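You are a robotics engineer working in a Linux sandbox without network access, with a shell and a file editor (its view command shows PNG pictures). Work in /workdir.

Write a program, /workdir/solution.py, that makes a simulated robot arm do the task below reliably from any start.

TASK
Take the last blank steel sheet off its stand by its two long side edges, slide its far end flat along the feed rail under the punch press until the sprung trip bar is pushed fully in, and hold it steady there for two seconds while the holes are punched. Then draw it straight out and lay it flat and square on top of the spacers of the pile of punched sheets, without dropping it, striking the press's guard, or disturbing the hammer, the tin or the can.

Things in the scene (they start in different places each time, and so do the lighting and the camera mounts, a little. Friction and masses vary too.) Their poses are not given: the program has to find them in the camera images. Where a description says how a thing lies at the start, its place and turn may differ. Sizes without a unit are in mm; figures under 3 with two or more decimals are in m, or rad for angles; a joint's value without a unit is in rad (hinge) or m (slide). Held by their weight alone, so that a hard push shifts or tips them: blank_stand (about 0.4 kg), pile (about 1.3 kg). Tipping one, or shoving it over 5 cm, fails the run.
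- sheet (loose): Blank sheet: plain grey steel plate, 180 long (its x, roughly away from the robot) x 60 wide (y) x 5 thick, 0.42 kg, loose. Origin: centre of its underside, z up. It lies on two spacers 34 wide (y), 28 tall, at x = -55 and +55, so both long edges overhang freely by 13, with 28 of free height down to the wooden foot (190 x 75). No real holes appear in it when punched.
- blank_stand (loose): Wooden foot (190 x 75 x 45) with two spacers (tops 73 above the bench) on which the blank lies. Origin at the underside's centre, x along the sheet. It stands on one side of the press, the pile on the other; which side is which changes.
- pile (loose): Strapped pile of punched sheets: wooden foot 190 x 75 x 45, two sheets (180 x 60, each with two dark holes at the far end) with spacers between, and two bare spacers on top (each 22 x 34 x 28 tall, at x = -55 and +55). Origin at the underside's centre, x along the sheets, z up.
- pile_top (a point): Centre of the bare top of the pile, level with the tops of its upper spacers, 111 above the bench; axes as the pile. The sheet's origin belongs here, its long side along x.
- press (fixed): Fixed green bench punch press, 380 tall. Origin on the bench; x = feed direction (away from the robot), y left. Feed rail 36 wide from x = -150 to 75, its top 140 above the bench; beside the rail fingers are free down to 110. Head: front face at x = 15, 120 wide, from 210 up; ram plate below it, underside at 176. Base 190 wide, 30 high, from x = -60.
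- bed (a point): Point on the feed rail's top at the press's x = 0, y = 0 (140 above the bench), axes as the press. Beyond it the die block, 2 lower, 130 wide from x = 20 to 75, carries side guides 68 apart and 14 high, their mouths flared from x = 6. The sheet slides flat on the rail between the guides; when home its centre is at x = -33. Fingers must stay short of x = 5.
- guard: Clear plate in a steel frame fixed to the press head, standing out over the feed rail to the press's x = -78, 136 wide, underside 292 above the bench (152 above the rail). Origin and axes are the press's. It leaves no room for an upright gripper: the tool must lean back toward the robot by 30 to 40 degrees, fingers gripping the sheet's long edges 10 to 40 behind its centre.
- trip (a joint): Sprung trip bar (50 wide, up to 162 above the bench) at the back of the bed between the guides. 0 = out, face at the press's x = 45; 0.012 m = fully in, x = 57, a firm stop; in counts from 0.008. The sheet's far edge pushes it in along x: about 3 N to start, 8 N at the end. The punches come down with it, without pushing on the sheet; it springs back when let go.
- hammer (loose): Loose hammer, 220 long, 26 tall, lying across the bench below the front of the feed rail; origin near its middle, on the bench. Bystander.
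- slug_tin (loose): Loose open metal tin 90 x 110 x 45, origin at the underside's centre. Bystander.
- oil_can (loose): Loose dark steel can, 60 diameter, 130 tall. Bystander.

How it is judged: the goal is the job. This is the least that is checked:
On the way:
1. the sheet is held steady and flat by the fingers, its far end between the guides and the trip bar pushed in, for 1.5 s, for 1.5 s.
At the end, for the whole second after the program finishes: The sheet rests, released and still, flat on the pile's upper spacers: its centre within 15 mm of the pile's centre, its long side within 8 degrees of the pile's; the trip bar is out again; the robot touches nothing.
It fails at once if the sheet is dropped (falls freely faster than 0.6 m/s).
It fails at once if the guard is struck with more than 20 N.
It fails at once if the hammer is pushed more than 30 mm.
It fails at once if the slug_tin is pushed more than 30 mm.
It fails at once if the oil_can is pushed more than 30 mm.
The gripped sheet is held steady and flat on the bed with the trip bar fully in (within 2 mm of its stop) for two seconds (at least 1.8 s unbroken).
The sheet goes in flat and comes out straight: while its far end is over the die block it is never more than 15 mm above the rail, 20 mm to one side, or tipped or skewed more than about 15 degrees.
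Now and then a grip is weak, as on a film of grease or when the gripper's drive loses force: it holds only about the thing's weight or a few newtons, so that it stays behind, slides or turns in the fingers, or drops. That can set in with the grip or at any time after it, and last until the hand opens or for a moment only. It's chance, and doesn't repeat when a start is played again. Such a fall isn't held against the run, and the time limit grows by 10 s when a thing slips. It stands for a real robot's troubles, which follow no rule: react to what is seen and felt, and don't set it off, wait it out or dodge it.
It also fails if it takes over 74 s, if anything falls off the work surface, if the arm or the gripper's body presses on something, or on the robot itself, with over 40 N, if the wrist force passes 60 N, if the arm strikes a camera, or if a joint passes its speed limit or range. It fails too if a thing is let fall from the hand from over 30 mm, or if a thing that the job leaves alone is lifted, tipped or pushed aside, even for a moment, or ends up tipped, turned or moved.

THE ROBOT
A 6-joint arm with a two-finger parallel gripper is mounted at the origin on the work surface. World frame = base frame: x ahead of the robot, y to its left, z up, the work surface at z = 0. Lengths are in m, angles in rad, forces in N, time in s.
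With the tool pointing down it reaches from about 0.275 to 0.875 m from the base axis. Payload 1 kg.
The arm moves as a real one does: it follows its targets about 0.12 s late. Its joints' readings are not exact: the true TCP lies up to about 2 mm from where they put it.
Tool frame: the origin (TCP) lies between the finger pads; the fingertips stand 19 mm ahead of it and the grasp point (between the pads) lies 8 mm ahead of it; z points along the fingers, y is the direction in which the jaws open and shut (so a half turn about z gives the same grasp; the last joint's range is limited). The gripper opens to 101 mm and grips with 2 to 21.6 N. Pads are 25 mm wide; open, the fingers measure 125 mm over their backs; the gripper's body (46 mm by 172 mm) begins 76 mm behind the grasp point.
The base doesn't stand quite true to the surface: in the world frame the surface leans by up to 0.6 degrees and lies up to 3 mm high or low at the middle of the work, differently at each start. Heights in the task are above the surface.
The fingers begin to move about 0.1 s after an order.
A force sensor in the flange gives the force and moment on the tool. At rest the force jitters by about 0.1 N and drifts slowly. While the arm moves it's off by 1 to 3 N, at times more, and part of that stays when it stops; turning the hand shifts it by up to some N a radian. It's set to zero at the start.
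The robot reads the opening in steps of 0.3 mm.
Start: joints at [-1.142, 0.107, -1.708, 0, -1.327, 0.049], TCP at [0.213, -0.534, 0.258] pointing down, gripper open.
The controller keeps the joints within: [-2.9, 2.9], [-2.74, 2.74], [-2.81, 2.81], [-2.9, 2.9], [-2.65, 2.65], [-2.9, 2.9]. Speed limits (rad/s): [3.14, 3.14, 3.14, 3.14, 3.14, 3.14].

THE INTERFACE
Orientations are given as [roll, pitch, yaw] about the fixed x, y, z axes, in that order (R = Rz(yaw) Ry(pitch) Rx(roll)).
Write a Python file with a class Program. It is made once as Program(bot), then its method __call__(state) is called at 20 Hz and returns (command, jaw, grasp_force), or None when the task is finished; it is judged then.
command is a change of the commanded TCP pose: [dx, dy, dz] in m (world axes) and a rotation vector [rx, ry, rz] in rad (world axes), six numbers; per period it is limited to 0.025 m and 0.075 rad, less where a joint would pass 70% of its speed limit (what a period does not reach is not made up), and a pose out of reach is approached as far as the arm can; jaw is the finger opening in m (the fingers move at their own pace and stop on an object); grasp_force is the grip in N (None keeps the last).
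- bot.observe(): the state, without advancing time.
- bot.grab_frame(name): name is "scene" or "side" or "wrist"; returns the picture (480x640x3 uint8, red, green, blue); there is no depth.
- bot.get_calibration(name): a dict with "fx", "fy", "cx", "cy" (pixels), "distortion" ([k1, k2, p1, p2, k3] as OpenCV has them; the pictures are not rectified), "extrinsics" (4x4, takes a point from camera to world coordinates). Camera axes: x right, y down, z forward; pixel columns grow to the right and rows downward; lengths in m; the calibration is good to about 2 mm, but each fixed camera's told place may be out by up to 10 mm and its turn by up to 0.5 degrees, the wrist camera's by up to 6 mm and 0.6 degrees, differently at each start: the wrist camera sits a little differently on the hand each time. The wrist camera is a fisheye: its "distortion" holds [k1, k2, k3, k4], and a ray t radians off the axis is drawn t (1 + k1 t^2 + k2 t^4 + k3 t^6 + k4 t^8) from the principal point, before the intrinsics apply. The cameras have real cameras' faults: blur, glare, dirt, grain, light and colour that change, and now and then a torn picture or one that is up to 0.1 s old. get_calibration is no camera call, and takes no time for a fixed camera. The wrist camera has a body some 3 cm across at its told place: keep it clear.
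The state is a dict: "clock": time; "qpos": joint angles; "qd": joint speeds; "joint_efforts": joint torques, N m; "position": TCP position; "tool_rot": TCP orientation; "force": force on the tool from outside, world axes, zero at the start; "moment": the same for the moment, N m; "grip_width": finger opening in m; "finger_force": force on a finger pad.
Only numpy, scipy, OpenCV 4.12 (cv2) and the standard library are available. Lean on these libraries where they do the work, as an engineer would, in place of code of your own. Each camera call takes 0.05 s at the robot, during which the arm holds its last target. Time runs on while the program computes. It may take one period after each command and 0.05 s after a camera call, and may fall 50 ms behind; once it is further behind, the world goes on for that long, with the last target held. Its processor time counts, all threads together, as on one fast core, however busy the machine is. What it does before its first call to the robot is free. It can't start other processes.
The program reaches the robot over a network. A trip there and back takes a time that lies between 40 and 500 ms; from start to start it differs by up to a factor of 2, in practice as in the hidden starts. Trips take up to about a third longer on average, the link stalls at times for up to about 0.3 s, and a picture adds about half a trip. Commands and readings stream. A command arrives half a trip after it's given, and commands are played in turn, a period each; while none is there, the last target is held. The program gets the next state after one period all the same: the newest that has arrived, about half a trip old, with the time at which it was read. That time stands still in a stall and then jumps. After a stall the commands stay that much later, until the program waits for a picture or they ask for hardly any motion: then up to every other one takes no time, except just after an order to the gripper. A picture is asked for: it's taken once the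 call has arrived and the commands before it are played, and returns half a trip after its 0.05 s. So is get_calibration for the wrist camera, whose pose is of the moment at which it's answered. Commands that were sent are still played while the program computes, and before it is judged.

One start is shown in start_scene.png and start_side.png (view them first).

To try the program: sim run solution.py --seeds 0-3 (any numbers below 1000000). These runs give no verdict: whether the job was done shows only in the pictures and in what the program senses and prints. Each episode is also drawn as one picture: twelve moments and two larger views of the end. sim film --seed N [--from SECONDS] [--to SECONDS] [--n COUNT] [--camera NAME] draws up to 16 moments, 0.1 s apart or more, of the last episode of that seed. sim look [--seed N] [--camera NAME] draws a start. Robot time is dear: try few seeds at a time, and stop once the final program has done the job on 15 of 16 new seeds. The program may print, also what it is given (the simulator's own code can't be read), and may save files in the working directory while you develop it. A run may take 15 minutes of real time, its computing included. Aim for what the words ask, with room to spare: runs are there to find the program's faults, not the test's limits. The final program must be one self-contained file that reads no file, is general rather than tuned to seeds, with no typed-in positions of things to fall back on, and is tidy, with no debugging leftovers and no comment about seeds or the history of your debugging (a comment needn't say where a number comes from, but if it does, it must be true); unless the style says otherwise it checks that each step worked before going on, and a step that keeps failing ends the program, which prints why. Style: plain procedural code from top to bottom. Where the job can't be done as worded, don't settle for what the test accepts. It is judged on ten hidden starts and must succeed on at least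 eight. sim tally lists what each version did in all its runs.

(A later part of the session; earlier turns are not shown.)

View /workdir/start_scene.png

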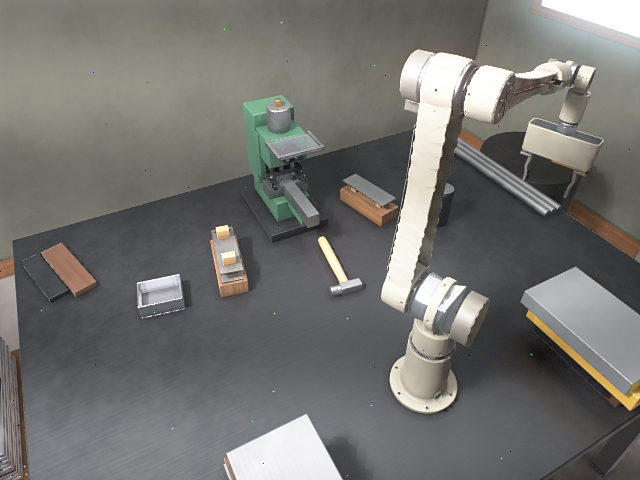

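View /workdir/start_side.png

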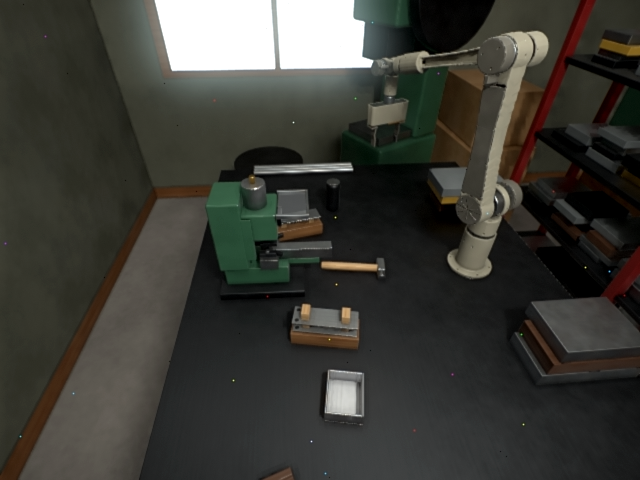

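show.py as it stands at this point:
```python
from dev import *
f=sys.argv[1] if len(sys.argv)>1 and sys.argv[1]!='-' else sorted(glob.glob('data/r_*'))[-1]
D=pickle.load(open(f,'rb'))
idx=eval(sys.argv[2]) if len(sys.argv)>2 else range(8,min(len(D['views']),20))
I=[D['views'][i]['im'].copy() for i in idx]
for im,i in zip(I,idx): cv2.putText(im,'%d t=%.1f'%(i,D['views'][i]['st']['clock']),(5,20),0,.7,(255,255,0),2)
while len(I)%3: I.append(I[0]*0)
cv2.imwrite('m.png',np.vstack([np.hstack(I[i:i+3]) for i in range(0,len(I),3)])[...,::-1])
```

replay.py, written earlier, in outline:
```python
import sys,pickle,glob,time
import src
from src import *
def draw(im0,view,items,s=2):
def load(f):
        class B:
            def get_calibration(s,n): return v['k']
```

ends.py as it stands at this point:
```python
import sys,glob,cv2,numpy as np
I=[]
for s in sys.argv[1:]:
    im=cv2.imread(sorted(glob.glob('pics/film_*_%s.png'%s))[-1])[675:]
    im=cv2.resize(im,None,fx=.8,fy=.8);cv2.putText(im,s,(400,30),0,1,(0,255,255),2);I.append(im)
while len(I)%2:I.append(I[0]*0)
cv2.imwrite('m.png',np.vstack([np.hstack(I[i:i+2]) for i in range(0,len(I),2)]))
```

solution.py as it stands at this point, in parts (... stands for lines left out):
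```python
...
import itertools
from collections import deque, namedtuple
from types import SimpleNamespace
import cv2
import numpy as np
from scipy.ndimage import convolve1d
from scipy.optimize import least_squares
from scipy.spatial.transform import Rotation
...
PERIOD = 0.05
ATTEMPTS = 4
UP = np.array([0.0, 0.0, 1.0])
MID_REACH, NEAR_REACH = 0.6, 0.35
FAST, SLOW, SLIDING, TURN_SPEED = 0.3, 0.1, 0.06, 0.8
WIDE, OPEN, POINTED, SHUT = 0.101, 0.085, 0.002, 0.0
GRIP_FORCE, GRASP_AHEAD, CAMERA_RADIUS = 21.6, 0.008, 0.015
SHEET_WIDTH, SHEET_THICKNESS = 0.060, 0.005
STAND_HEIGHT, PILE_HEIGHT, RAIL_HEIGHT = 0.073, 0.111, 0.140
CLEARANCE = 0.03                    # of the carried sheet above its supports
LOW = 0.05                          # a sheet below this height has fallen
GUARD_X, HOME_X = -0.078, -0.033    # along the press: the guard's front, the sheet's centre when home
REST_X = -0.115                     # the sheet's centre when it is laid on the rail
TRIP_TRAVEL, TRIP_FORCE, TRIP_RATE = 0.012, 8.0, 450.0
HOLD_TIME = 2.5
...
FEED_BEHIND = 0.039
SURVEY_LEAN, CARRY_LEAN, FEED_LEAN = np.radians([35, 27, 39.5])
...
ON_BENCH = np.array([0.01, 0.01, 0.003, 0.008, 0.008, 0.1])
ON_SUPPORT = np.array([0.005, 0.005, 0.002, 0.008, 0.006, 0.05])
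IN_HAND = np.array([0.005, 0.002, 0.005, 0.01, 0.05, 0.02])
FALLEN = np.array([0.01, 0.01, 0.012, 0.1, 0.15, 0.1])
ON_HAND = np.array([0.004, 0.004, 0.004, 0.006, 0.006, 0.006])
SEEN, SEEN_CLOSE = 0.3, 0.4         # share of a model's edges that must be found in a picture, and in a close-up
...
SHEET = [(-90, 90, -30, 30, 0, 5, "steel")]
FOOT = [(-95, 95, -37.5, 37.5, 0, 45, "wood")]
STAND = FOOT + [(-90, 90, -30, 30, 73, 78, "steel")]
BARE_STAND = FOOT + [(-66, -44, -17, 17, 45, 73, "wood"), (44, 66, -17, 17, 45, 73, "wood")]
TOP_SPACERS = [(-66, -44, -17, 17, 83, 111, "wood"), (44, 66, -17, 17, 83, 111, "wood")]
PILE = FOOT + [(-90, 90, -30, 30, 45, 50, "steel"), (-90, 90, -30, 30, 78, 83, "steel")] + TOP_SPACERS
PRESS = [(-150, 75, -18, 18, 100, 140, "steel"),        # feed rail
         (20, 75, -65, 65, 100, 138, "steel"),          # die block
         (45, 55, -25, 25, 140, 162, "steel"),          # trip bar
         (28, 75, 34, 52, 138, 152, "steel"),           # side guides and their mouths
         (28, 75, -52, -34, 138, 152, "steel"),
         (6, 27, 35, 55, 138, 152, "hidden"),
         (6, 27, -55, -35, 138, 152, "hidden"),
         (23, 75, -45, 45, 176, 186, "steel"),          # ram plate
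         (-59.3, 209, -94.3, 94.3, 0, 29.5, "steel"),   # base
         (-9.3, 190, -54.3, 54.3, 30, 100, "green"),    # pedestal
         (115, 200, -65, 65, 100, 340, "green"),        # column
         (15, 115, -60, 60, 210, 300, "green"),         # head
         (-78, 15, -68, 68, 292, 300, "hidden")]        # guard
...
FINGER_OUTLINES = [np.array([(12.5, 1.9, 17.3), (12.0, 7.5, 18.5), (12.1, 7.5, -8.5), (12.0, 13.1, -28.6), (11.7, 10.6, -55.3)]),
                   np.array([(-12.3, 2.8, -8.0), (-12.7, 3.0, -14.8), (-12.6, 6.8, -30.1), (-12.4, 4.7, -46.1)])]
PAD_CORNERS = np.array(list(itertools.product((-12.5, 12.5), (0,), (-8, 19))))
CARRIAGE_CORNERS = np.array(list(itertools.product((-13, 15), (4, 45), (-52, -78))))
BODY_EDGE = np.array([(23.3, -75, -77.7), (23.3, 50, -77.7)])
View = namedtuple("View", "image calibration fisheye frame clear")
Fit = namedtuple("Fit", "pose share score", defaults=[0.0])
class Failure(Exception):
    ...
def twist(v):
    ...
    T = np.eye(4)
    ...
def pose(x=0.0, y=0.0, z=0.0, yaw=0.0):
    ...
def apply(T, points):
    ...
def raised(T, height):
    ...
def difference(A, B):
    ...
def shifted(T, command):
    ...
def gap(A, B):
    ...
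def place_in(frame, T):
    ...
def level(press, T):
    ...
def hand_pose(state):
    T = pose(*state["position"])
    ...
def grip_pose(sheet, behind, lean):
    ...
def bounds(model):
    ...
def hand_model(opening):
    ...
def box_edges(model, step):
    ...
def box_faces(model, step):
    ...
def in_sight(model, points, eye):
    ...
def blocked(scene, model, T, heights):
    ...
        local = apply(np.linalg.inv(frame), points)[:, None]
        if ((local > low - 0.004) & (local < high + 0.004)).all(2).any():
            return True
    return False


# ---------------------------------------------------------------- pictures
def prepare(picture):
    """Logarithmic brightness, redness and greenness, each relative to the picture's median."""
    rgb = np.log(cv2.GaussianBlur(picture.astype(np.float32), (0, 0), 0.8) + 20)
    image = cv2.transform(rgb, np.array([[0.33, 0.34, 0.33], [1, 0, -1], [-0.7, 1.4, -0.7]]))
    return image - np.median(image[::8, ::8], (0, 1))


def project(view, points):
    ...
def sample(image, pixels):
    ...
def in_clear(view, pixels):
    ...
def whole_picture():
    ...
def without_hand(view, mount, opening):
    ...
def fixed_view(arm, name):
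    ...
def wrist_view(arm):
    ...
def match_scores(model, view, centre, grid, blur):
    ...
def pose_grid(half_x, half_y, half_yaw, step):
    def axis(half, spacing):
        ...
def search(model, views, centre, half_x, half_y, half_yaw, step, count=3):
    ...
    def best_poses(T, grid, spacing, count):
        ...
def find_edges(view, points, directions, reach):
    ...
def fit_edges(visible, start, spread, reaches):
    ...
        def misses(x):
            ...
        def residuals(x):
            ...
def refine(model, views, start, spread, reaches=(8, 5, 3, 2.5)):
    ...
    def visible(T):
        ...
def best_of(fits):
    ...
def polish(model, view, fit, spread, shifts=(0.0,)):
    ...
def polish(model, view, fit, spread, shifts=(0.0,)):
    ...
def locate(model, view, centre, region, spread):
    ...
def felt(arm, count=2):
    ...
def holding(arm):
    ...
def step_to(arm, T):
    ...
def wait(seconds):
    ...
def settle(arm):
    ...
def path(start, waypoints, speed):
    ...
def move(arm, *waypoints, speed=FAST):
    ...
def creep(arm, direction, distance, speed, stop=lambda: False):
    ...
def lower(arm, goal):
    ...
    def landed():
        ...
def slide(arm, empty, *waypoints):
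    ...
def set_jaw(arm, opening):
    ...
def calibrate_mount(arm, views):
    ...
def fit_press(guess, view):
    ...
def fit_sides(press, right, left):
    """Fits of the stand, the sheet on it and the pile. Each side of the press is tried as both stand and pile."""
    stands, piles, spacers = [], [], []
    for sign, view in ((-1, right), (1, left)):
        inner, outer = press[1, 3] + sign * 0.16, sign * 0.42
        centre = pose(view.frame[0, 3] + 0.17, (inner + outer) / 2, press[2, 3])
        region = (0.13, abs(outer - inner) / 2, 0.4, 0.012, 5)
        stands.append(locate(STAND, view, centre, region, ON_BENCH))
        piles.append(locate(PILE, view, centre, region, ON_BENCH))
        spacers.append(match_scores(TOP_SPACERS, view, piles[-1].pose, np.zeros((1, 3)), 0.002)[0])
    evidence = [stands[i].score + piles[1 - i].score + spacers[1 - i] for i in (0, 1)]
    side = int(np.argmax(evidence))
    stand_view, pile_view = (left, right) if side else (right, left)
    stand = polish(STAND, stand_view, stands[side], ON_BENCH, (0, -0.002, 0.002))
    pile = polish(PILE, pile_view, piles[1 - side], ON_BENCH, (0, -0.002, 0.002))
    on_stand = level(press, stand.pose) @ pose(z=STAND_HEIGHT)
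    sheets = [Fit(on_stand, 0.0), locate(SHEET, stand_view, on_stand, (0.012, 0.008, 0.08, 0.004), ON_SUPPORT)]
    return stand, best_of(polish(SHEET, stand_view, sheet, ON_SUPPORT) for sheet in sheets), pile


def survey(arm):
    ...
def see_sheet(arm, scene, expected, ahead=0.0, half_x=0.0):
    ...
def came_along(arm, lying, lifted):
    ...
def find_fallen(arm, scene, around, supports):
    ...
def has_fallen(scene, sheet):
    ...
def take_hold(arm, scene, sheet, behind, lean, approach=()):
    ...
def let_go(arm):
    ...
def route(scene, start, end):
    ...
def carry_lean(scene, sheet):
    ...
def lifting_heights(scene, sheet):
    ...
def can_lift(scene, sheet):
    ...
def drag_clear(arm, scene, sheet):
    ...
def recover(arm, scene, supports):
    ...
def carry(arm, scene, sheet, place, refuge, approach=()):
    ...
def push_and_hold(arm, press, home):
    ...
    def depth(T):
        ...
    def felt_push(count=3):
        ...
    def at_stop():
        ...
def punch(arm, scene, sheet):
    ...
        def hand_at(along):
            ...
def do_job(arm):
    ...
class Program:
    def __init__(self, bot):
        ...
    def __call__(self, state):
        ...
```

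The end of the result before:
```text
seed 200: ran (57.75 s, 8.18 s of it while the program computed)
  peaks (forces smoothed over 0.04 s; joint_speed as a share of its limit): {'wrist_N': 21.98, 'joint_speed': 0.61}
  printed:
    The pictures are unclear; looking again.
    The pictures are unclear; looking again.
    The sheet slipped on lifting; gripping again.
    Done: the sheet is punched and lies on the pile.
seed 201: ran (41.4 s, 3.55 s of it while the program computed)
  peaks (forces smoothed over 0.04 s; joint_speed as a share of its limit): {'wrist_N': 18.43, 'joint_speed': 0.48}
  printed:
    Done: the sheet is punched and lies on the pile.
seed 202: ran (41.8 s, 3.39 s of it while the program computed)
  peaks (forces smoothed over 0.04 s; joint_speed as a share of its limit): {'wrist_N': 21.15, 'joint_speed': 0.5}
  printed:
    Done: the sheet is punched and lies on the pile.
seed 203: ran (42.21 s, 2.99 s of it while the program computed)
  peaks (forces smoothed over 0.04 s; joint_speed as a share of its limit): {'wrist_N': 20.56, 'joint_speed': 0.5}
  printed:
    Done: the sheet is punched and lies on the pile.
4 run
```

```bash
cd /workdir && (cat src.py; printf '\ndef do_job(arm):\n    yield from survey(arm)\n'; cat rec.py) > surv.py && sim run surv.py --seeds 200 && python3 show.py - 'range(2,8)'
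```

View /workdir/m.png

```text
seed 200: ran (20.37 s, 4.29 s of it while the program computed)
  peaks (forces smoothed over 0.04 s; joint_speed as a share of its limit): {'wrist_N': 1.71, 'joint_speed': 0.61}
  printed:
    0.00 coarse press [0.609 0.072 0.   ] 0.531
    3.19 resync 14.229 1.32
    6.64 mount [-2.57   1.596 -0.883] 0.722
    6.64 margin 0.448
    6.64 press [0.616 0.052 0.001] 0.47 sheet [0.611 0.312 0.074] 0.621 pile [ 0.445 -0.089  0.006] 0.162
    The pictures are unclear; looking again.
    11.98 mount [-2.407  1.276 -0.912] 0.773
    11.98 margin 0.097
    11.98 press [0.614 0.055 0.002] 0.474 sheet [ 0.553 -0.32   0.078] 0.891 pile [ 0.475  0.432 -0.004] 0.255
    The pictures are unclear; looking again.
    17.62 mount [-2.391  1.267 -0.904] 0.761
    17.62 margin 0.399
    17.62 press [0.614 0.055 0.   ] 0.573 sheet [0.612 0.312 0.072] 0.798 pile [ 0.416 -0.081  0.001] 0.204
    The pictures are unclear; looking again.
    Stopped: the press, the blank sheet or the pile is not seen clearly.
    saved data/r_179922726456.pkl
seed 200 drawn, picture: /workdir/pics/film_59_200.png
1 run
```

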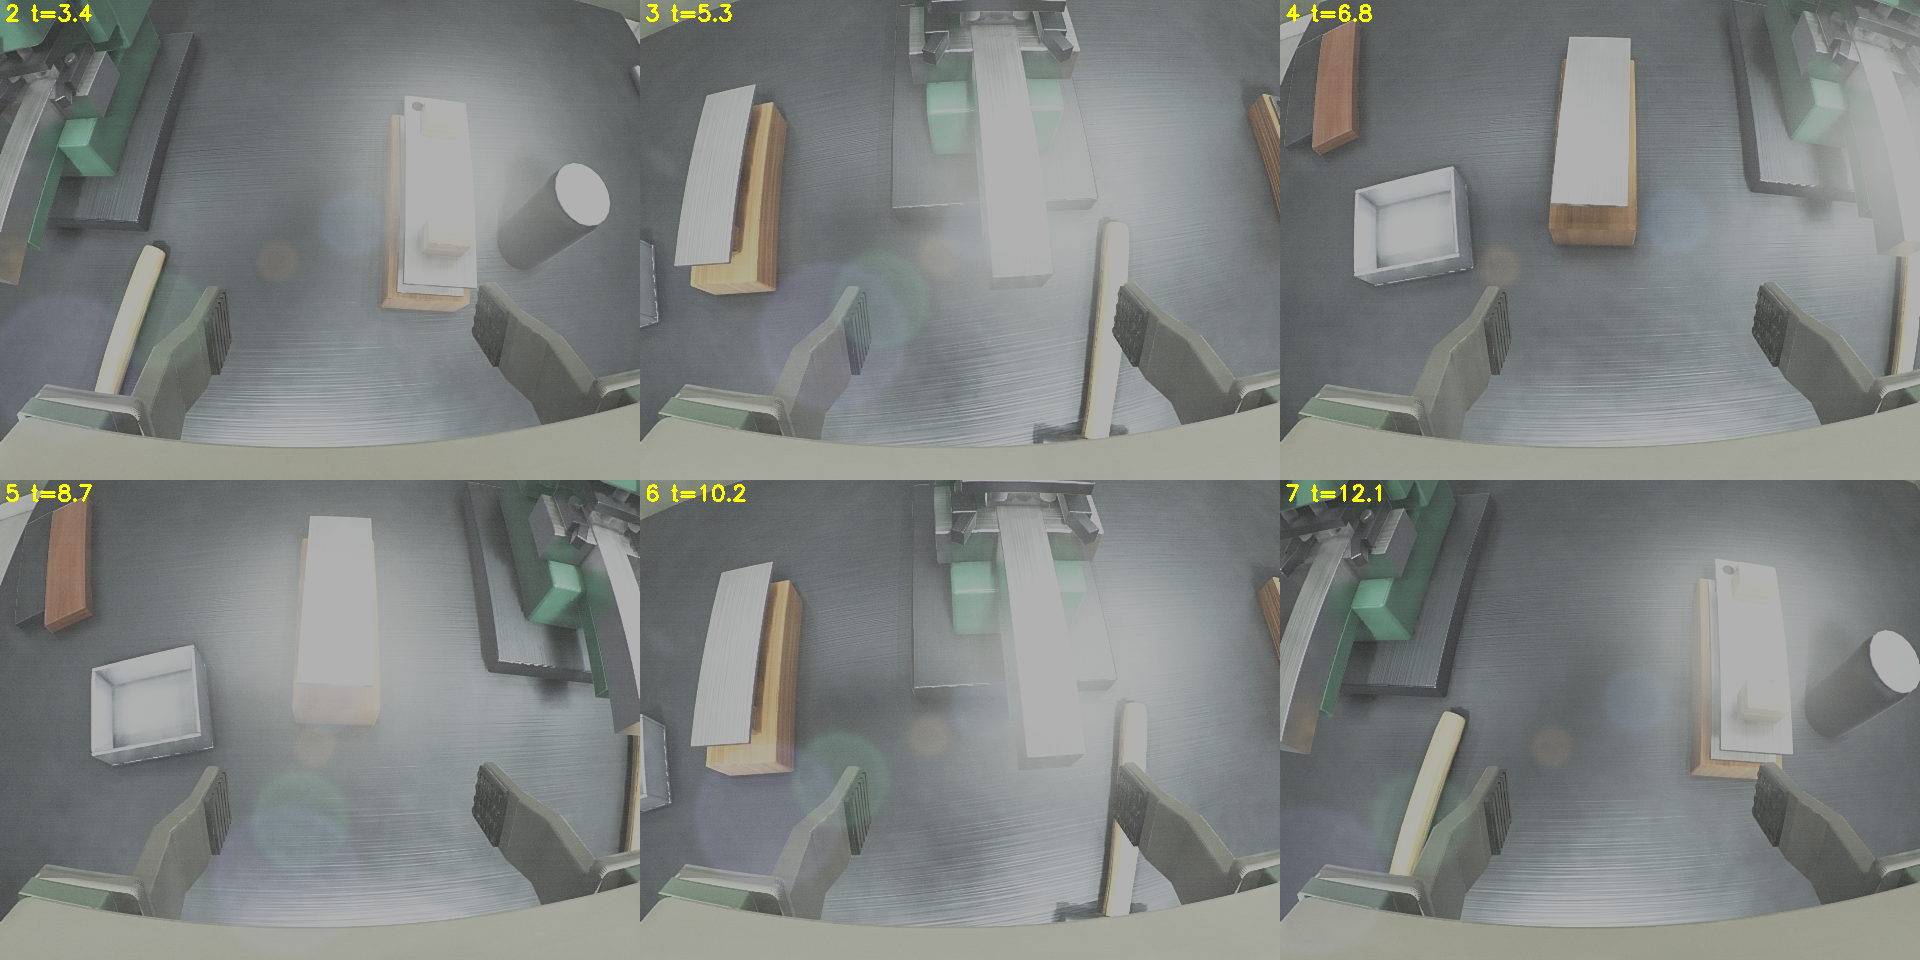

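```bash
cd /workdir && ls pics/*_200.png; cat > rep10.py <<'E'
from replay import *
import replay
src.log=lambda *a: None
plain=src.prepare
def unveil(k,win):
    def f(picture):
        small=cv2.resize(picture,(80,60),interpolation=cv2.INTER_AREA).min(2).astype(np.float32)
        veil=cv2.GaussianBlur(cv2.morphologyEx(small,cv2.MORPH_OPEN,np.ones((win,win))),(0,0),3)
        veil=k*cv2.resize(veil,(640,480))
        return plain(np.maximum(picture-veil[...,None],0))
    return f
D=pickle.load(open('data/r_179922726456.pkl','rb'));V=D['views']
m=V[5]['mount'];press=pose(.614,.055,0.001)
out=[]
for name,prep in (('plain',plain),('.6',unveil(.6,15)),('.8',unveil(.8,15))):
  for idx in ((2,4),(7,5),(8,10)):
    vs=[without_hand(View(prep(V[i]['im']),V[i]['k'],True,hand_pose(V[i]['st'])@m,None),m,.101) for i in idx]
    src.log=lambda *a: print(*a,end=' ')
    st,sh,pi=fit_sides(press,*vs)
    print(name,idx,'sheet',sh.pose[:3,3],'%.2f'%sh.share,'pile',pi.pose[:3,3],'%.2f'%pi.share)
  out.append(np.hstack([np.clip(prep(V[i]['im'])@np.array([[1,1,1],[.5,0,-.5],[-.24,.48,-.24]])*70+110,0,255).astype('u1') for i in (2,5,8)]))
cv2.imwrite('m.png',np.vstack(out)[...,::-1])
E
python3 rep10.py
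```

View /workdir/m.png

```text
pics/film_58_200.png
pics/film_59_200.png
margin 0.48695654328912497 plain (2, 4) sheet [0.608 0.311 0.079] 0.67 pile [ 0.419 -0.082 -0.005] 0.17
margin 0.03005892038345337 plain (7, 5) sheet [ 0.552 -0.319  0.081] 0.78 pile [0.431 0.411 0.003] 0.17
margin 0.38502401672303677 plain (8, 10) sheet [0.611 0.311 0.074] 0.80 pile [ 0.417 -0.078 -0.004] 0.20
margin 0.3556794486939907 .6 (2, 4) sheet [0.608 0.311 0.079] 0.67 pile [ 0.552 -0.32  -0.   ] 0.52
margin 0.1318557783961296 .6 (7, 5) sheet [ 0.551 -0.318  0.083] 0.78 pile [0.434 0.411 0.001] 0.19
margin 0.10033047199249268 .6 (8, 10) sheet [ 0.551 -0.319  0.08 ] 0.86 pile [ 0.44   0.297 -0.003] 0.31
margin 0.48719197884202003 .8 (2, 4) sheet [0.608 0.311 0.079] 0.65 pile [ 0.552 -0.32   0.001] 0.51
margin 0.30356429517269135 .8 (7, 5) sheet [0.607 0.312 0.081] 0.55 pile [ 0.553 -0.321  0.   ] 0.53
margin 0.04623708128929138 .8 (8, 10) sheet [0.611 0.311 0.075] 0.80 pile [ 0.552 -0.319  0.001] 0.46
```

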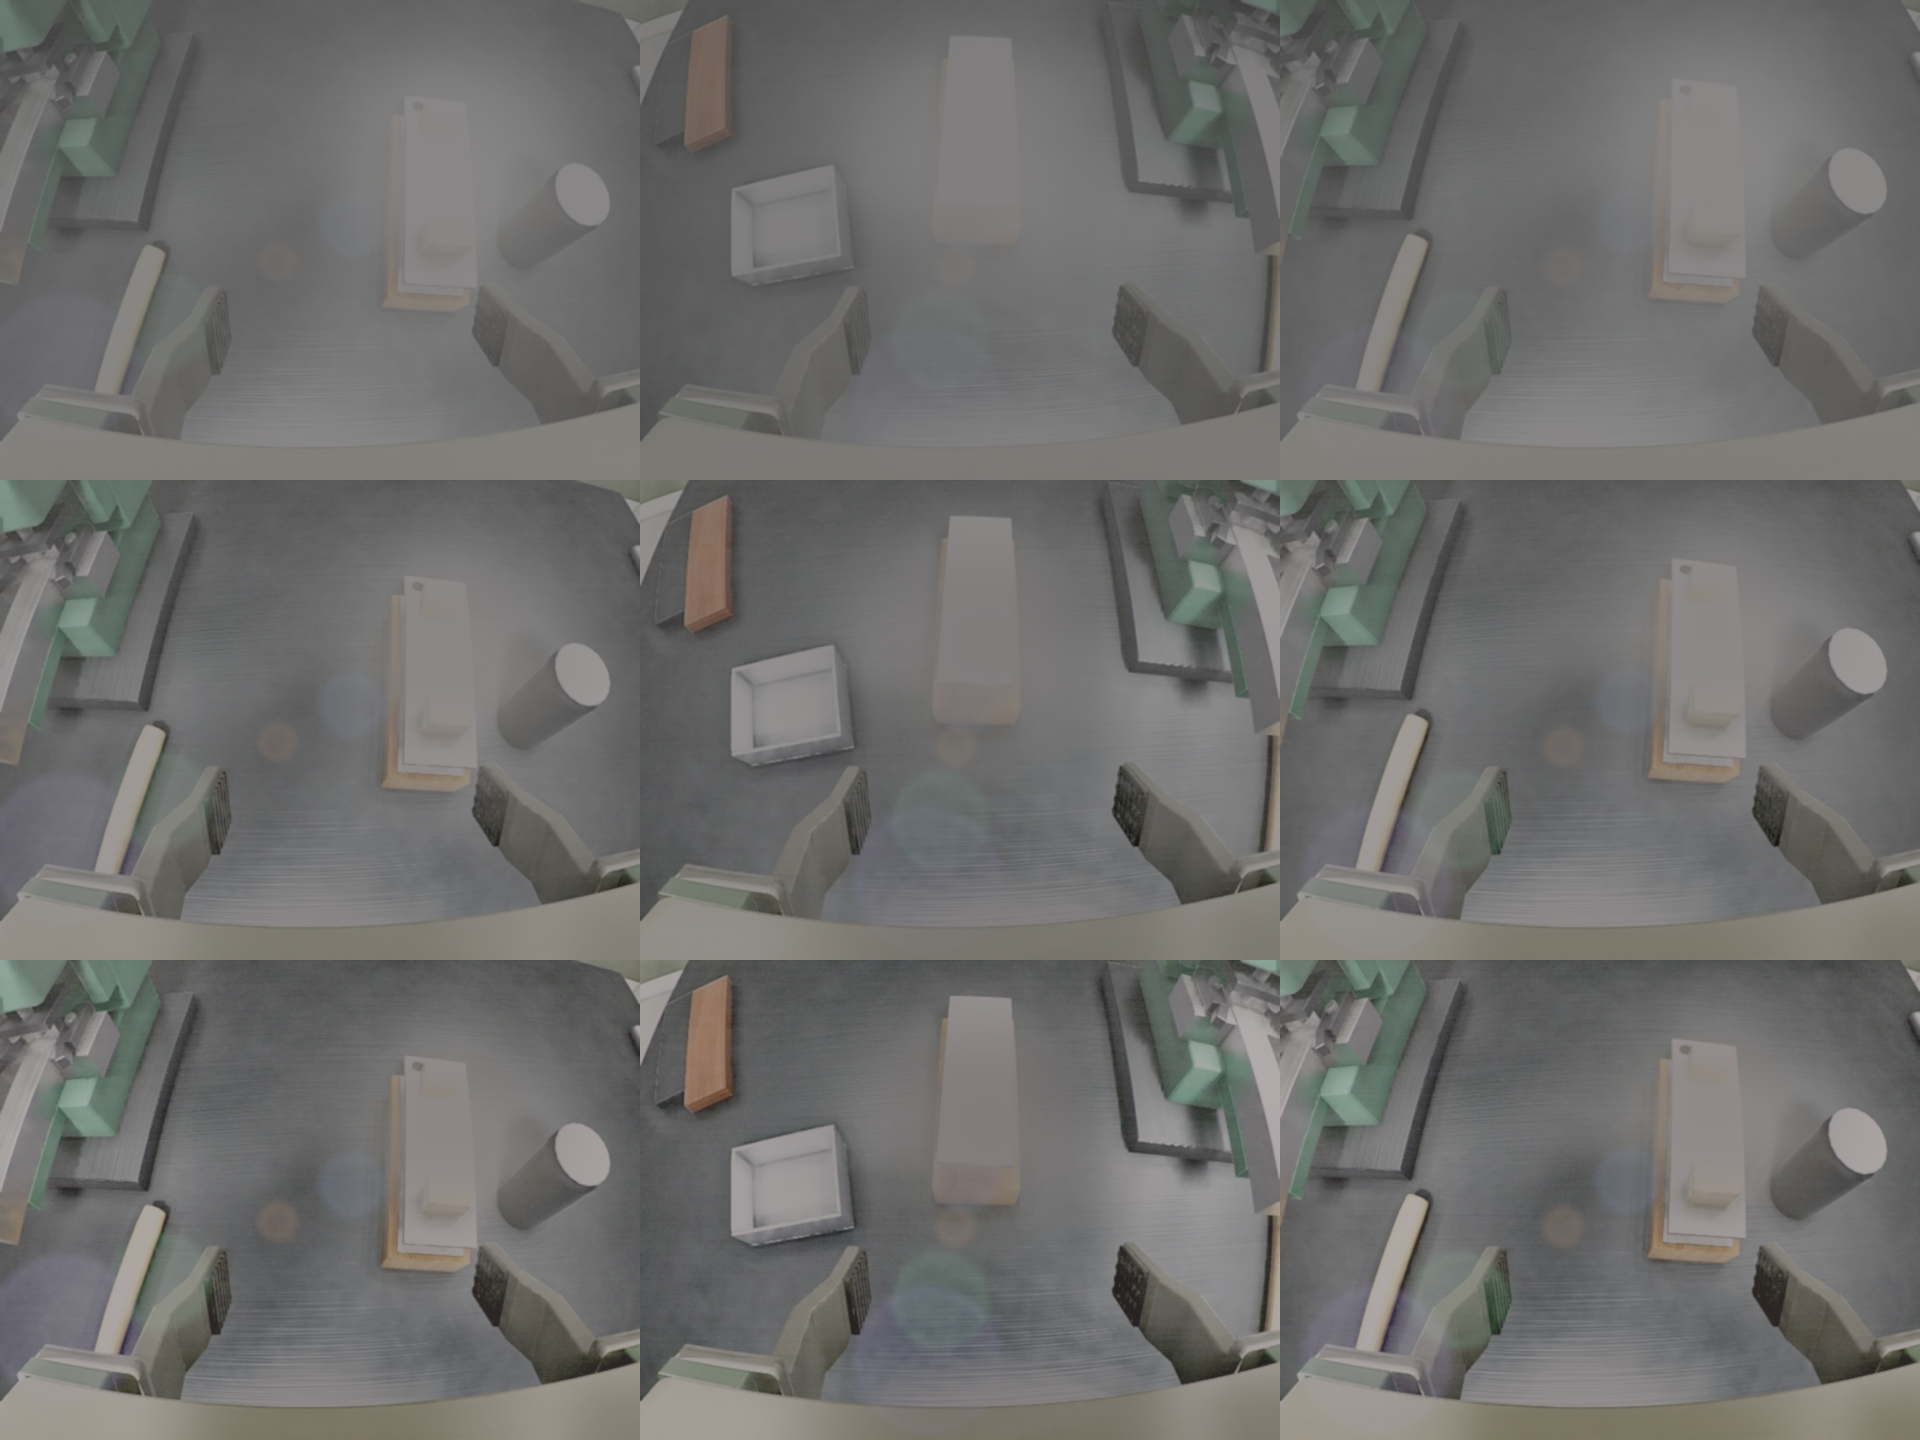

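```bash
cd /workdir && cp src.py src_v2.py && python3 - <<'E'
s=open('src.py').read()
def rep(a,b):
    global s
    assert s.count(a)==1,a
    s=s.replace(a,b)
rep('''def prepare(picture):''','''def without_glare(picture):
    """The picture less most of its grey veil, which is what is left when all small bright things are taken out."""
    small = cv2.resize(picture, (80, 60), interpolation=cv2.INTER_AREA).min(2).astype(np.float32)
    veil = cv2.GaussianBlur(cv2.morphologyEx(small, cv2.MORPH_OPEN, np.ones((15, 15))), (0, 0), 3)
    return np.maximum(picture - 0.8 * cv2.resize(veil, picture.shape[1::-1])[..., None], 0)


def prepare(picture):''')
rep('''        stands.append(locate(STAND, view, centre, region, ON_BENCH))
        piles.append(locate(PILE, view, centre, region, ON_BENCH))
''','''        found = [locate(model, view, centre, region, ON_BENCH) for model in (STAND, PILE)]
        for fits, model in ((stands, STAND), (piles, PILE)):    # the two are alike, so either's place is a start for both
            fits.append(best_of(refine(model, [view], fit.pose, ON_BENCH)._replace(score=fit.score) for fit in found))
''')
rep('''    log("margin", abs(evidence[0] - evidence[1]))''','''    log("margin", "spacers", np.round(spacers, 2), "stands", np.round([f.share for f in stands], 2), "piles", np.round([f.share for f in piles], 2), "side", side)''')
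rep("evidence = [stands[i].score + piles[1 - i].score + spacers[1 - i] for i in (0, 1)]\n    side = int(np.argmax(evidence))","side = int(np.argmin(spacers))")
open('src.py','w').write(s)
E
cat > rep11.py <<'E'
from replay import *
import replay
mode=sys.argv[1]
if mode=='u': replay.prepare=lambda p: src.prepare(without_glare(p))
src.log=lambda *a: print(*a[1:],end=' ') if a[0]=='margin' else print('mount',a[1].round(1),'%.2f'%a[2],end=' ')
def show(press,views):
    stand,sheet,pile=fit_sides(press.pose,views[0],views[2])
    print('| press %.2f sheet %.2f pile %.2f'%(press.share,sheet.share,pile.share),*[(x.pose[:3,3]*1e3).round(1) for x in (press,sheet,pile)])
for f in sys.argv[2:]:
    print(f[12:-4],end=' ')
    fixed,views,ims=load(f)
    guess=search(PRESS, fixed, pose(MID_REACH), 0.2, 0.25, 0.45, 0.024)[0][0]
    show(fit_press(guess,views[1]),views)
V=pickle.load(open(f,'rb'))['views'];m=V[5]['mount']
for idx in ((7,6,5),(8,9,10)):
    vs=[without_hand(View(replay.prepare(V[i]['im']),V[i]['k'],True,hand_pose(V[i]['st'])@m,None),m,.101) for i in idx]
    show(fit_press(guess,vs[1]),vs)
E
export OMP_NUM_THREADS=1; S="data/s_*.pkl data/r_17992247*.pkl data/r_179922569993.pkl data/r_179922570156.pkl data/r_179922571241.pkl data/r_179922570284.pkl data/r_179922640817.pkl data/r_179922699859.pkl data/r_179922726456.pkl"
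python3 rep11.py p $S > before.txt & python3 rep11.py u $S > after.txt; wait; paste -d'\n' before.txt after.txt; python3 ends.py 201 202 203; python3 -c "
import cv2,numpy as np
a=cv2.imread('m.png');b=cv2.resize(cv2.imread('pics/film_58_200.png')[675:],None,fx=.8,fy=.8);a[-b.shape[0]:,-b.shape[1]:]=b;cv2.imwrite('m.png',a)"
```

View /workdir/m.png

```text
2424851 mount [-2.6 -0.1 -3.4] 0.63 spacers [0.02 0.69] stands [0.48 0.49] piles [0.39 0.52] side 0 | press 0.61 sheet 0.65 pile 0.58 [654.4 -34.    0.3] [ 655.1 -276.4   71.1] [612.5 234.8   1.2]
2424851 mount [-2.6 -0.1 -3.4] 0.71 spacers [0.02 0.8 ] stands [0.47 0.45] piles [0.4  0.51] side 0 | press 0.57 sheet 0.62 pile 0.53 [653.4 -33.8   0.4] [ 653.  -276.3   73.8] [611.6 234.6   1.6]
2424954 mount [-5.  -1.7 -0.9] 0.83 spacers [0.5  0.03] stands [0.7  0.62] piles [0.44 0.46] side 1 | press 0.54 sheet 0.97 pile 0.57 [627.2 -19.5  -4.1] [504.8 250.3  74.2] [ 525.7 -216.7   -5.9]
2424954 mount [-5.1 -1.6 -0.8] 0.85 spacers [0.65 0.04] stands [0.63 0.58] piles [0.42 0.43] side 1 | press 0.56 sheet 0.97 pile 0.52 [627.1 -18.8  -4. ] [504.8 250.4  73.9] [ 525.2 -216.6   -5.3]
2425139 mount [-2.1  2.6  2. ] 0.88 spacers [0.06 0.53] stands [0.54 0.51] piles [0.36 0.59] side 0 | press 0.62 sheet 0.66 pile 0.60 [581.2  70.5   1.2] [ 622.  -322.3   66.2] [528.1 348.8   3.1]
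2425139 mount [-2.2  2.5  2. ] 0.89 spacers [0.14 0.79] stands [0.5  0.51] piles [0.37 0.6 ] side 0 | press 0.63 sheet 0.65 pile 0.61 [580.9  70.3   1.5] [ 621.  -321.5   67.7] [527.9 348.7   3.4]
2425234 mount [-1.9 -2.   5. ] 0.78 spacers [0.37 0.03] stands [0.56 0.46] piles [0.56 0.42] side 1 | press 0.59 sheet 0.73 pile 0.59 [607.2  32.8   0.5] [613.7 295.5  74.2] [ 562.6 -258.9   -0.3]
2425234 mount [-1.8 -1.8  4.9] 0.83 spacers [0.67 0.05] stands [0.53 0.46] piles [0.49 0.42] side 1 | press 0.60 sheet 0.71 pile 0.55 [606.4  33.3   0.6] [609.  295.4  78.9] [ 561.8 -258.3    0. ]
2426366 mount [0.2 2.7 2. ] 0.82 spacers [0.39 0.03] stands [0.66 0.43] piles [0.69 0.34] side 1 | press 0.59 sheet 0.82 pile 0.71 [593.3 -57.8  -3.9] [554.9 225.4  70.6] [ 497.1 -294.8   -0.9]
2426366 mount [0.1 2.7 2.1] 0.78 spacers [0.64 0.03] stands [0.69 0.42] piles [0.65 0.38] side 1 | press 0.65 sheet 0.80 pile 0.69 [592.9 -57.5  -3.6] [553.  225.   73.5] [ 497.  -294.9   -0.5]
2426390 mount [-0.7 -2.2  3. ] 0.67 spacers [0.56 0.01] stands [0.75 0.66] piles [0.59 0.55] side 1 | press 0.51 sheet 0.96 pile 0.64 [708.6 -61.   -4. ] [555.4 253.1  70.3] [ 516.2 -272.3   -0.1]
2426390 mount [-0.7 -2.2  3. ] 0.66 spacers [0.83 0.02] stands [0.78 0.62] piles [0.59 0.56] side 1 | press 0.52 sheet 0.93 pile 0.64 [708.1 -61.2  -3.7] [555.2 252.8  70.8] [ 516.  -272.4    0.4]
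2426876 mount [ 2.3  3.6 -1.9] 0.64 spacers [0.01 0.61] stands [0.52 0.58] piles [0.37 0.54] side 0 | press 0.59 sheet 0.87 pile 0.56 [628.2 -39.9  -1.6] [ 538.2 -294.7   70.2] [612.1 291.7   0.5]
2426876 mount [ 2.3  3.7 -1.8] 0.69 spacers [0.02 0.74] stands [0.5  0.65] piles [0.38 0.59] side 0 | press 0.59 sheet 0.75 pile 0.60 [627.7 -39.8  -1.6] [ 537.1 -294.4   72.2] [611.6 291.8   0.8]
2427210 mount [ 3.1 -0.9 -1.1] 0.75 spacers [0.69 0.07] stands [0.75 0.6 ] piles [0.68 0.35] side 1 | press 0.62 sheet 0.98 pile 0.68 [664.6 -91.2  -4.3] [503.8 237.3  68.8] [ 509.  -361.1   -2.4]
2427210 mount [ 3.1 -1.  -0.9] 0.74 spacers [0.82 0.11] stands [0.72 0.6 ] piles [0.68 0.39] side 1 | press 0.62 sheet 0.98 pile 0.68 [664.2 -91.2  -4.5] [503.5 237.1  69. ] [ 508.6 -361.1   -2.1]
2427704 mount [-0.9 -2.3  4.2] 0.82 spacers [0.03 0.73] stands [0.46 0.89] piles [0.46 0.72] side 0 | press 0.59 sheet 0.80 pile 0.73 [673.4  21.1  -1.7] [ 609.8 -305.9   70.5] [517.  253.4   1.2]
2427704 mount [-0.9 -2.3  4.1] 0.82 spacers [0.05 0.87] stands [0.47 0.88] piles [0.46 0.72] side 0 | press 0.60 sheet 0.84 pile 0.77 [672.7  21.4  -1. ] [ 609.5 -305.9   71. ] [516.5 253.6   2.5]
2427735 mount [-3.4  0.2  4.4] 0.79 spacers [0.63 0.02] stands [0.51 0.47] piles [0.48 0.4 ] side 1 | press 0.61 sheet 0.81 pile 0.50 [617.6  71.6   1.3] [621.2 267.5  73.2] [ 531.7 -298.8    1.6]
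2427735 mount [-3.5  0.3  4.4] 0.77 spacers [0.76 0.03] stands [0.54 0.53] piles [0.55 0.38] side 1 | press 0.58 sheet 0.76 pile 0.55 [617.5  71.4   1.5] [619.  268.   74.5] [ 531.  -298.     2.8]
2428139 mount [ 1.2 -1.5  2. ] 0.89 spacers [0.33 0.02] stands [0.62 0.5 ] piles [0.65 0.38] side 1 | press 0.51 sheet 0.81 pile 0.66 [613.2  27.9  -2.4] [636.4 265.8  74.3] [ 531.7 -315.8   -0.1]
2428139 mount [ 1.1 -1.5  2. ] 0.92 spacers [0.62 0.03] stands [0.57 0.54] piles [0.64 0.41] side 1 | press 0.53 sheet 0.81 pile 0.67 [613.3  27.9  -2.2] [635.6 265.9  75.5] [ 531.5 -315.8    0.1]
2428387 mount [-3.5  5.3  4. ] 0.93 spacers [0.41 0.05] stands [0.54 0.43] piles [0.57 0.35] side 1 | press 0.54 sheet 0.85 pile 0.57 [616.3 -12.3  -4.7] [552.5 238.7  71.2] [ 549.1 -259.8   -9. ]
2428387 mount [-3.5  5.3  4. ] 0.96 spacers [0.64 0.25] stands [0.59 0.43] piles [0.54 0.35] side 1 | press 0.57 sheet 0.81 pile 0.60 [616.3 -12.1  -4.4] [551.4 238.9  72.9] [ 548.7 -258.9   -8.1]
2476699 mount [ 2.8 -0.2  0.3] 0.89 spacers [0.75 0.04] stands [0.58 0.62] piles [0.63 0.39] side 1 | press 0.58 sheet 0.81 pile 0.64 [653.8  28.7  -1.3] [603.7 233.8  76.9] [ 615.4 -226.7   -3.3]
2476699 mount [ 2.8 -0.2  0.2] 0.90 spacers [0.85 0.06] stands [0.59 0.68] piles [0.61 0.4 ] side 1 | press 0.58 sheet 0.83 pile 0.66 [653.5  28.6  -0.9] [603.4 233.7  77. ] [ 615.2 -226.7   -2.2]
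2476731 mount [-5.  -1.8 -0.9] 0.83 spacers [0.52 0.03] stands [0.57 0.5 ] piles [0.47 0.41] side 1 | press 0.52 sheet 0.93 pile 0.50 [627.2 -19.6  -4. ] [506.1 250.5  72.8] [ 525.6 -216.3   -6.6]
2476731 mount [-5.1 -1.7 -0.8] 0.81 spacers [0.67 0.04] stands [0.49 0.56] piles [0.46 0.41] side 1 | press 0.54 sheet 0.90 pile 0.52 [626.9 -18.9  -3.8] [505.6 250.6  73.5] [ 525.5 -216.4   -6.8]
2476859 mount [-2.3 -0.2  3.3] 0.91 spacers [0.1  0.78] stands [0.45 0.59] piles [0.45 0.55] side 0 | press 0.62 sheet 0.74 pile 0.60 [620.5  67.1  -1.5] [ 603.8 -296.1   66.3] [543.1 323.9  -2.6]
2476859 mount [-2.3 -0.2  3.3] 0.94 spacers [0.12 0.88] stands [0.46 0.64] piles [0.45 0.6 ] side 0 | press 0.66 sheet 0.75 pile 0.64 [620.4  67.1  -1.4] [ 601.4 -295.4   68.7] [542.8 323.9  -2.2]
2477008 mount [-2.4 -0.  -3.5] 0.63 spacers [0.01 0.63] stands [0.49 0.6 ] piles [0.42 0.7 ] side 0 | press 0.59 sheet 0.58 pile 0.70 [654.3 -34.1   0.6] [ 655.5 -275.2   69.5] [612.5 235.4   1.7]
2477008 mount [-2.5  0.  -3.4] 0.66 spacers [0.02 0.77] stands [0.51 0.67] piles [0.42 0.72] side 0 | press 0.60 sheet 0.62 pile 0.72 [653.7 -33.7   0.7] [ 653.7 -274.3   71.6] [611.8 235.5   2.7]
2569993 mount [ 1.9 -0.6  4.7] 0.45 spacers [0.41 0.04] stands [0.68 0.59] piles [0.66 0.34] side 1 | press 0.58 sheet 0.80 pile 0.67 [684.3  17.5   1.9] [584.2 333.4  74.8] [ 602.4 -304.    -0.1]
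2569993 mount [ 1.9 -0.6  4.7] 0.50 spacers [0.75 0.06] stands [0.7 0.6] piles [0.69 0.33] side 1 | press 0.61 sheet 0.79 pile 0.71 [684.   17.5   1.9] [583.8 333.2  75.7] [ 602.3 -303.9    0.2]
2570156 mount [-4.6  1.3  5.1] 0.86 spacers [0.52 0.04] stands [0.49 0.48] piles [0.58 0.41] side 1 | press 0.52 sheet 0.79 pile 0.64 [649.3 -10.3  -0.7] [522.6 292.2  74.5] [ 590.7 -337.9   -4.8]
2570156 mount [-4.6  1.3  5.3] 0.77 spacers [0.55 0.05] stands [0.5  0.54] piles [0.61 0.41] side 1 | press 0.56 sheet 0.77 pile 0.64 [649.  -10.   -0.7] [522.  292.3  75.5] [ 590.1 -337.4   -4.3]
2571241 mount [1.4 2.1 3.7] 0.70 spacers [0.03 0.59] stands [0.45 0.59] piles [0.31 0.74] side 0 | press 0.49 sheet 0.90 pile 0.74 [685.2  49.6  -0.1] [ 491.8 -202.4   72.7] [597.6 269.9   2.5]
2571241 mount [1.2 1.9 3.7] 0.68 spacers [0.03 0.83] stands [0.51 0.6 ] piles [0.31 0.72] side 0 | press 0.49 sheet 0.67 pile 0.72 [685.1  49.8  -0. ] [ 483.8 -206.8   87. ] [597.9 269.9   2.2]
2570284 mount [0.8 3.4 1.3] 0.70 spacers [0.77 0.04] stands [0.45 0.5 ] piles [0.4  0.49] side 1 | press 0.59 sheet 0.82 pile 0.44 [620.4 -12.1  -0.2] [598.  297.4  73. ] [ 548.6 -213.4   -3.7]
2570284 mount [0.8 3.5 1.3] 0.67 spacers [0.85 0.05] stands [0.44 0.48] piles [0.41 0.51] side 1 | press 0.60 sheet 0.81 pile 0.42 [620.1 -11.6   0.1] [595.7 297.3  74.9] [ 547.9 -213.4   -2.4]
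2640817 mount [-0.6 -1.4 -0.9] 0.63 spacers [0.14 0.61] stands [0.52 0.57] piles [0.47 0.58] side 0 | press 0.63 sheet 0.82 pile 0.62 [658.8 -40.3  -2.7] [ 517.9 -250.8   70.9] [564.1 216.8  -0.3]
2640817 mount [-0.7 -1.5 -0.9] 0.67 spacers [0.46 0.81] stands [0.46 0.66] piles [0.42 0.59] side 0 | press 0.62 sheet 0.75 pile 0.60 [658.7 -40.4  -2.5] [ 517.6 -251.1   71.2] [563.6 216.6   0.1]
2699859 mount [ 1.5 -2.4  2.5] 0.57 spacers [0.01 0.25] stands [0.48 0.61] piles [0.46 0.56] side 0 | press 0.56 sheet 0.65 pile 0.60 [619.3 -33.1   1.3] [ 569.  -276.2   74.3] [604.5 283.7   5.4]
2699859 mount [ 1.4 -2.3  2.5] 0.56 spacers [0.02 0.38] stands [0.42 0.59] piles [0.36 0.61] side 0 | press 0.54 sheet 0.62 pile 0.64 [619.1 -33.3   1.4] [ 568.8 -276.1   74.2] [604.7 283.7   4.9]
2726456 mount [-2.6  1.6 -0.9] 0.72 spacers [0.08 0.01] stands [0.51 0.39] piles [0.49 0.36] side 1 | press 0.47 sheet 0.62 pile 0.50 [615.7  52.    1. ] [610.4 311.6  74.5] [ 552.3 -320.2   -0.2]
2726456 mount [-2.6  1.5 -0.9] 0.72 spacers [0.26 0.02] stands [0.54 0.37] piles [0.5  0.38] side 1 | press 0.49 sheet 0.59 pile 0.51 [615.4  52.    1. ] [609.5 311.7  75.4] [ 551.9 -320.2    0.1]
spacers [0.1  0.03] stands [0.62 0.23] piles [0.51 0.19] side 1 | press 0.48 sheet 0.26 pile 0.54 [614.3  55.2   1.8] [552.4 434.1  68.7] [ 552.7 -319.9    2.1]
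spacers [0.28 0.02] stands [0.56 0.43] piles [0.53 0.37] side 1 | press 0.48 sheet 0.50 pile 0.53 [614.2  55.3   2. ] [608.7 312.5  78.7] [ 552.9 -320.7    0.6]
spacers [0.09 0.02] stands [0.5  0.52] piles [0.45 0.35] side 1 | press 0.58 sheet 0.79 pile 0.45 [614.3  55.    0.6] [609.7 311.4  74.9] [ 551.7 -319.1    0.5]
spacers [0.3  0.03] stands [0.5  0.52] piles [0.46 0.4 ] side 1 | press 0.54 sheet 0.79 pile 0.47 [614.   55.3   0.9] [609.1 311.4  75.9] [ 551.6 -319.2    0.1]
```

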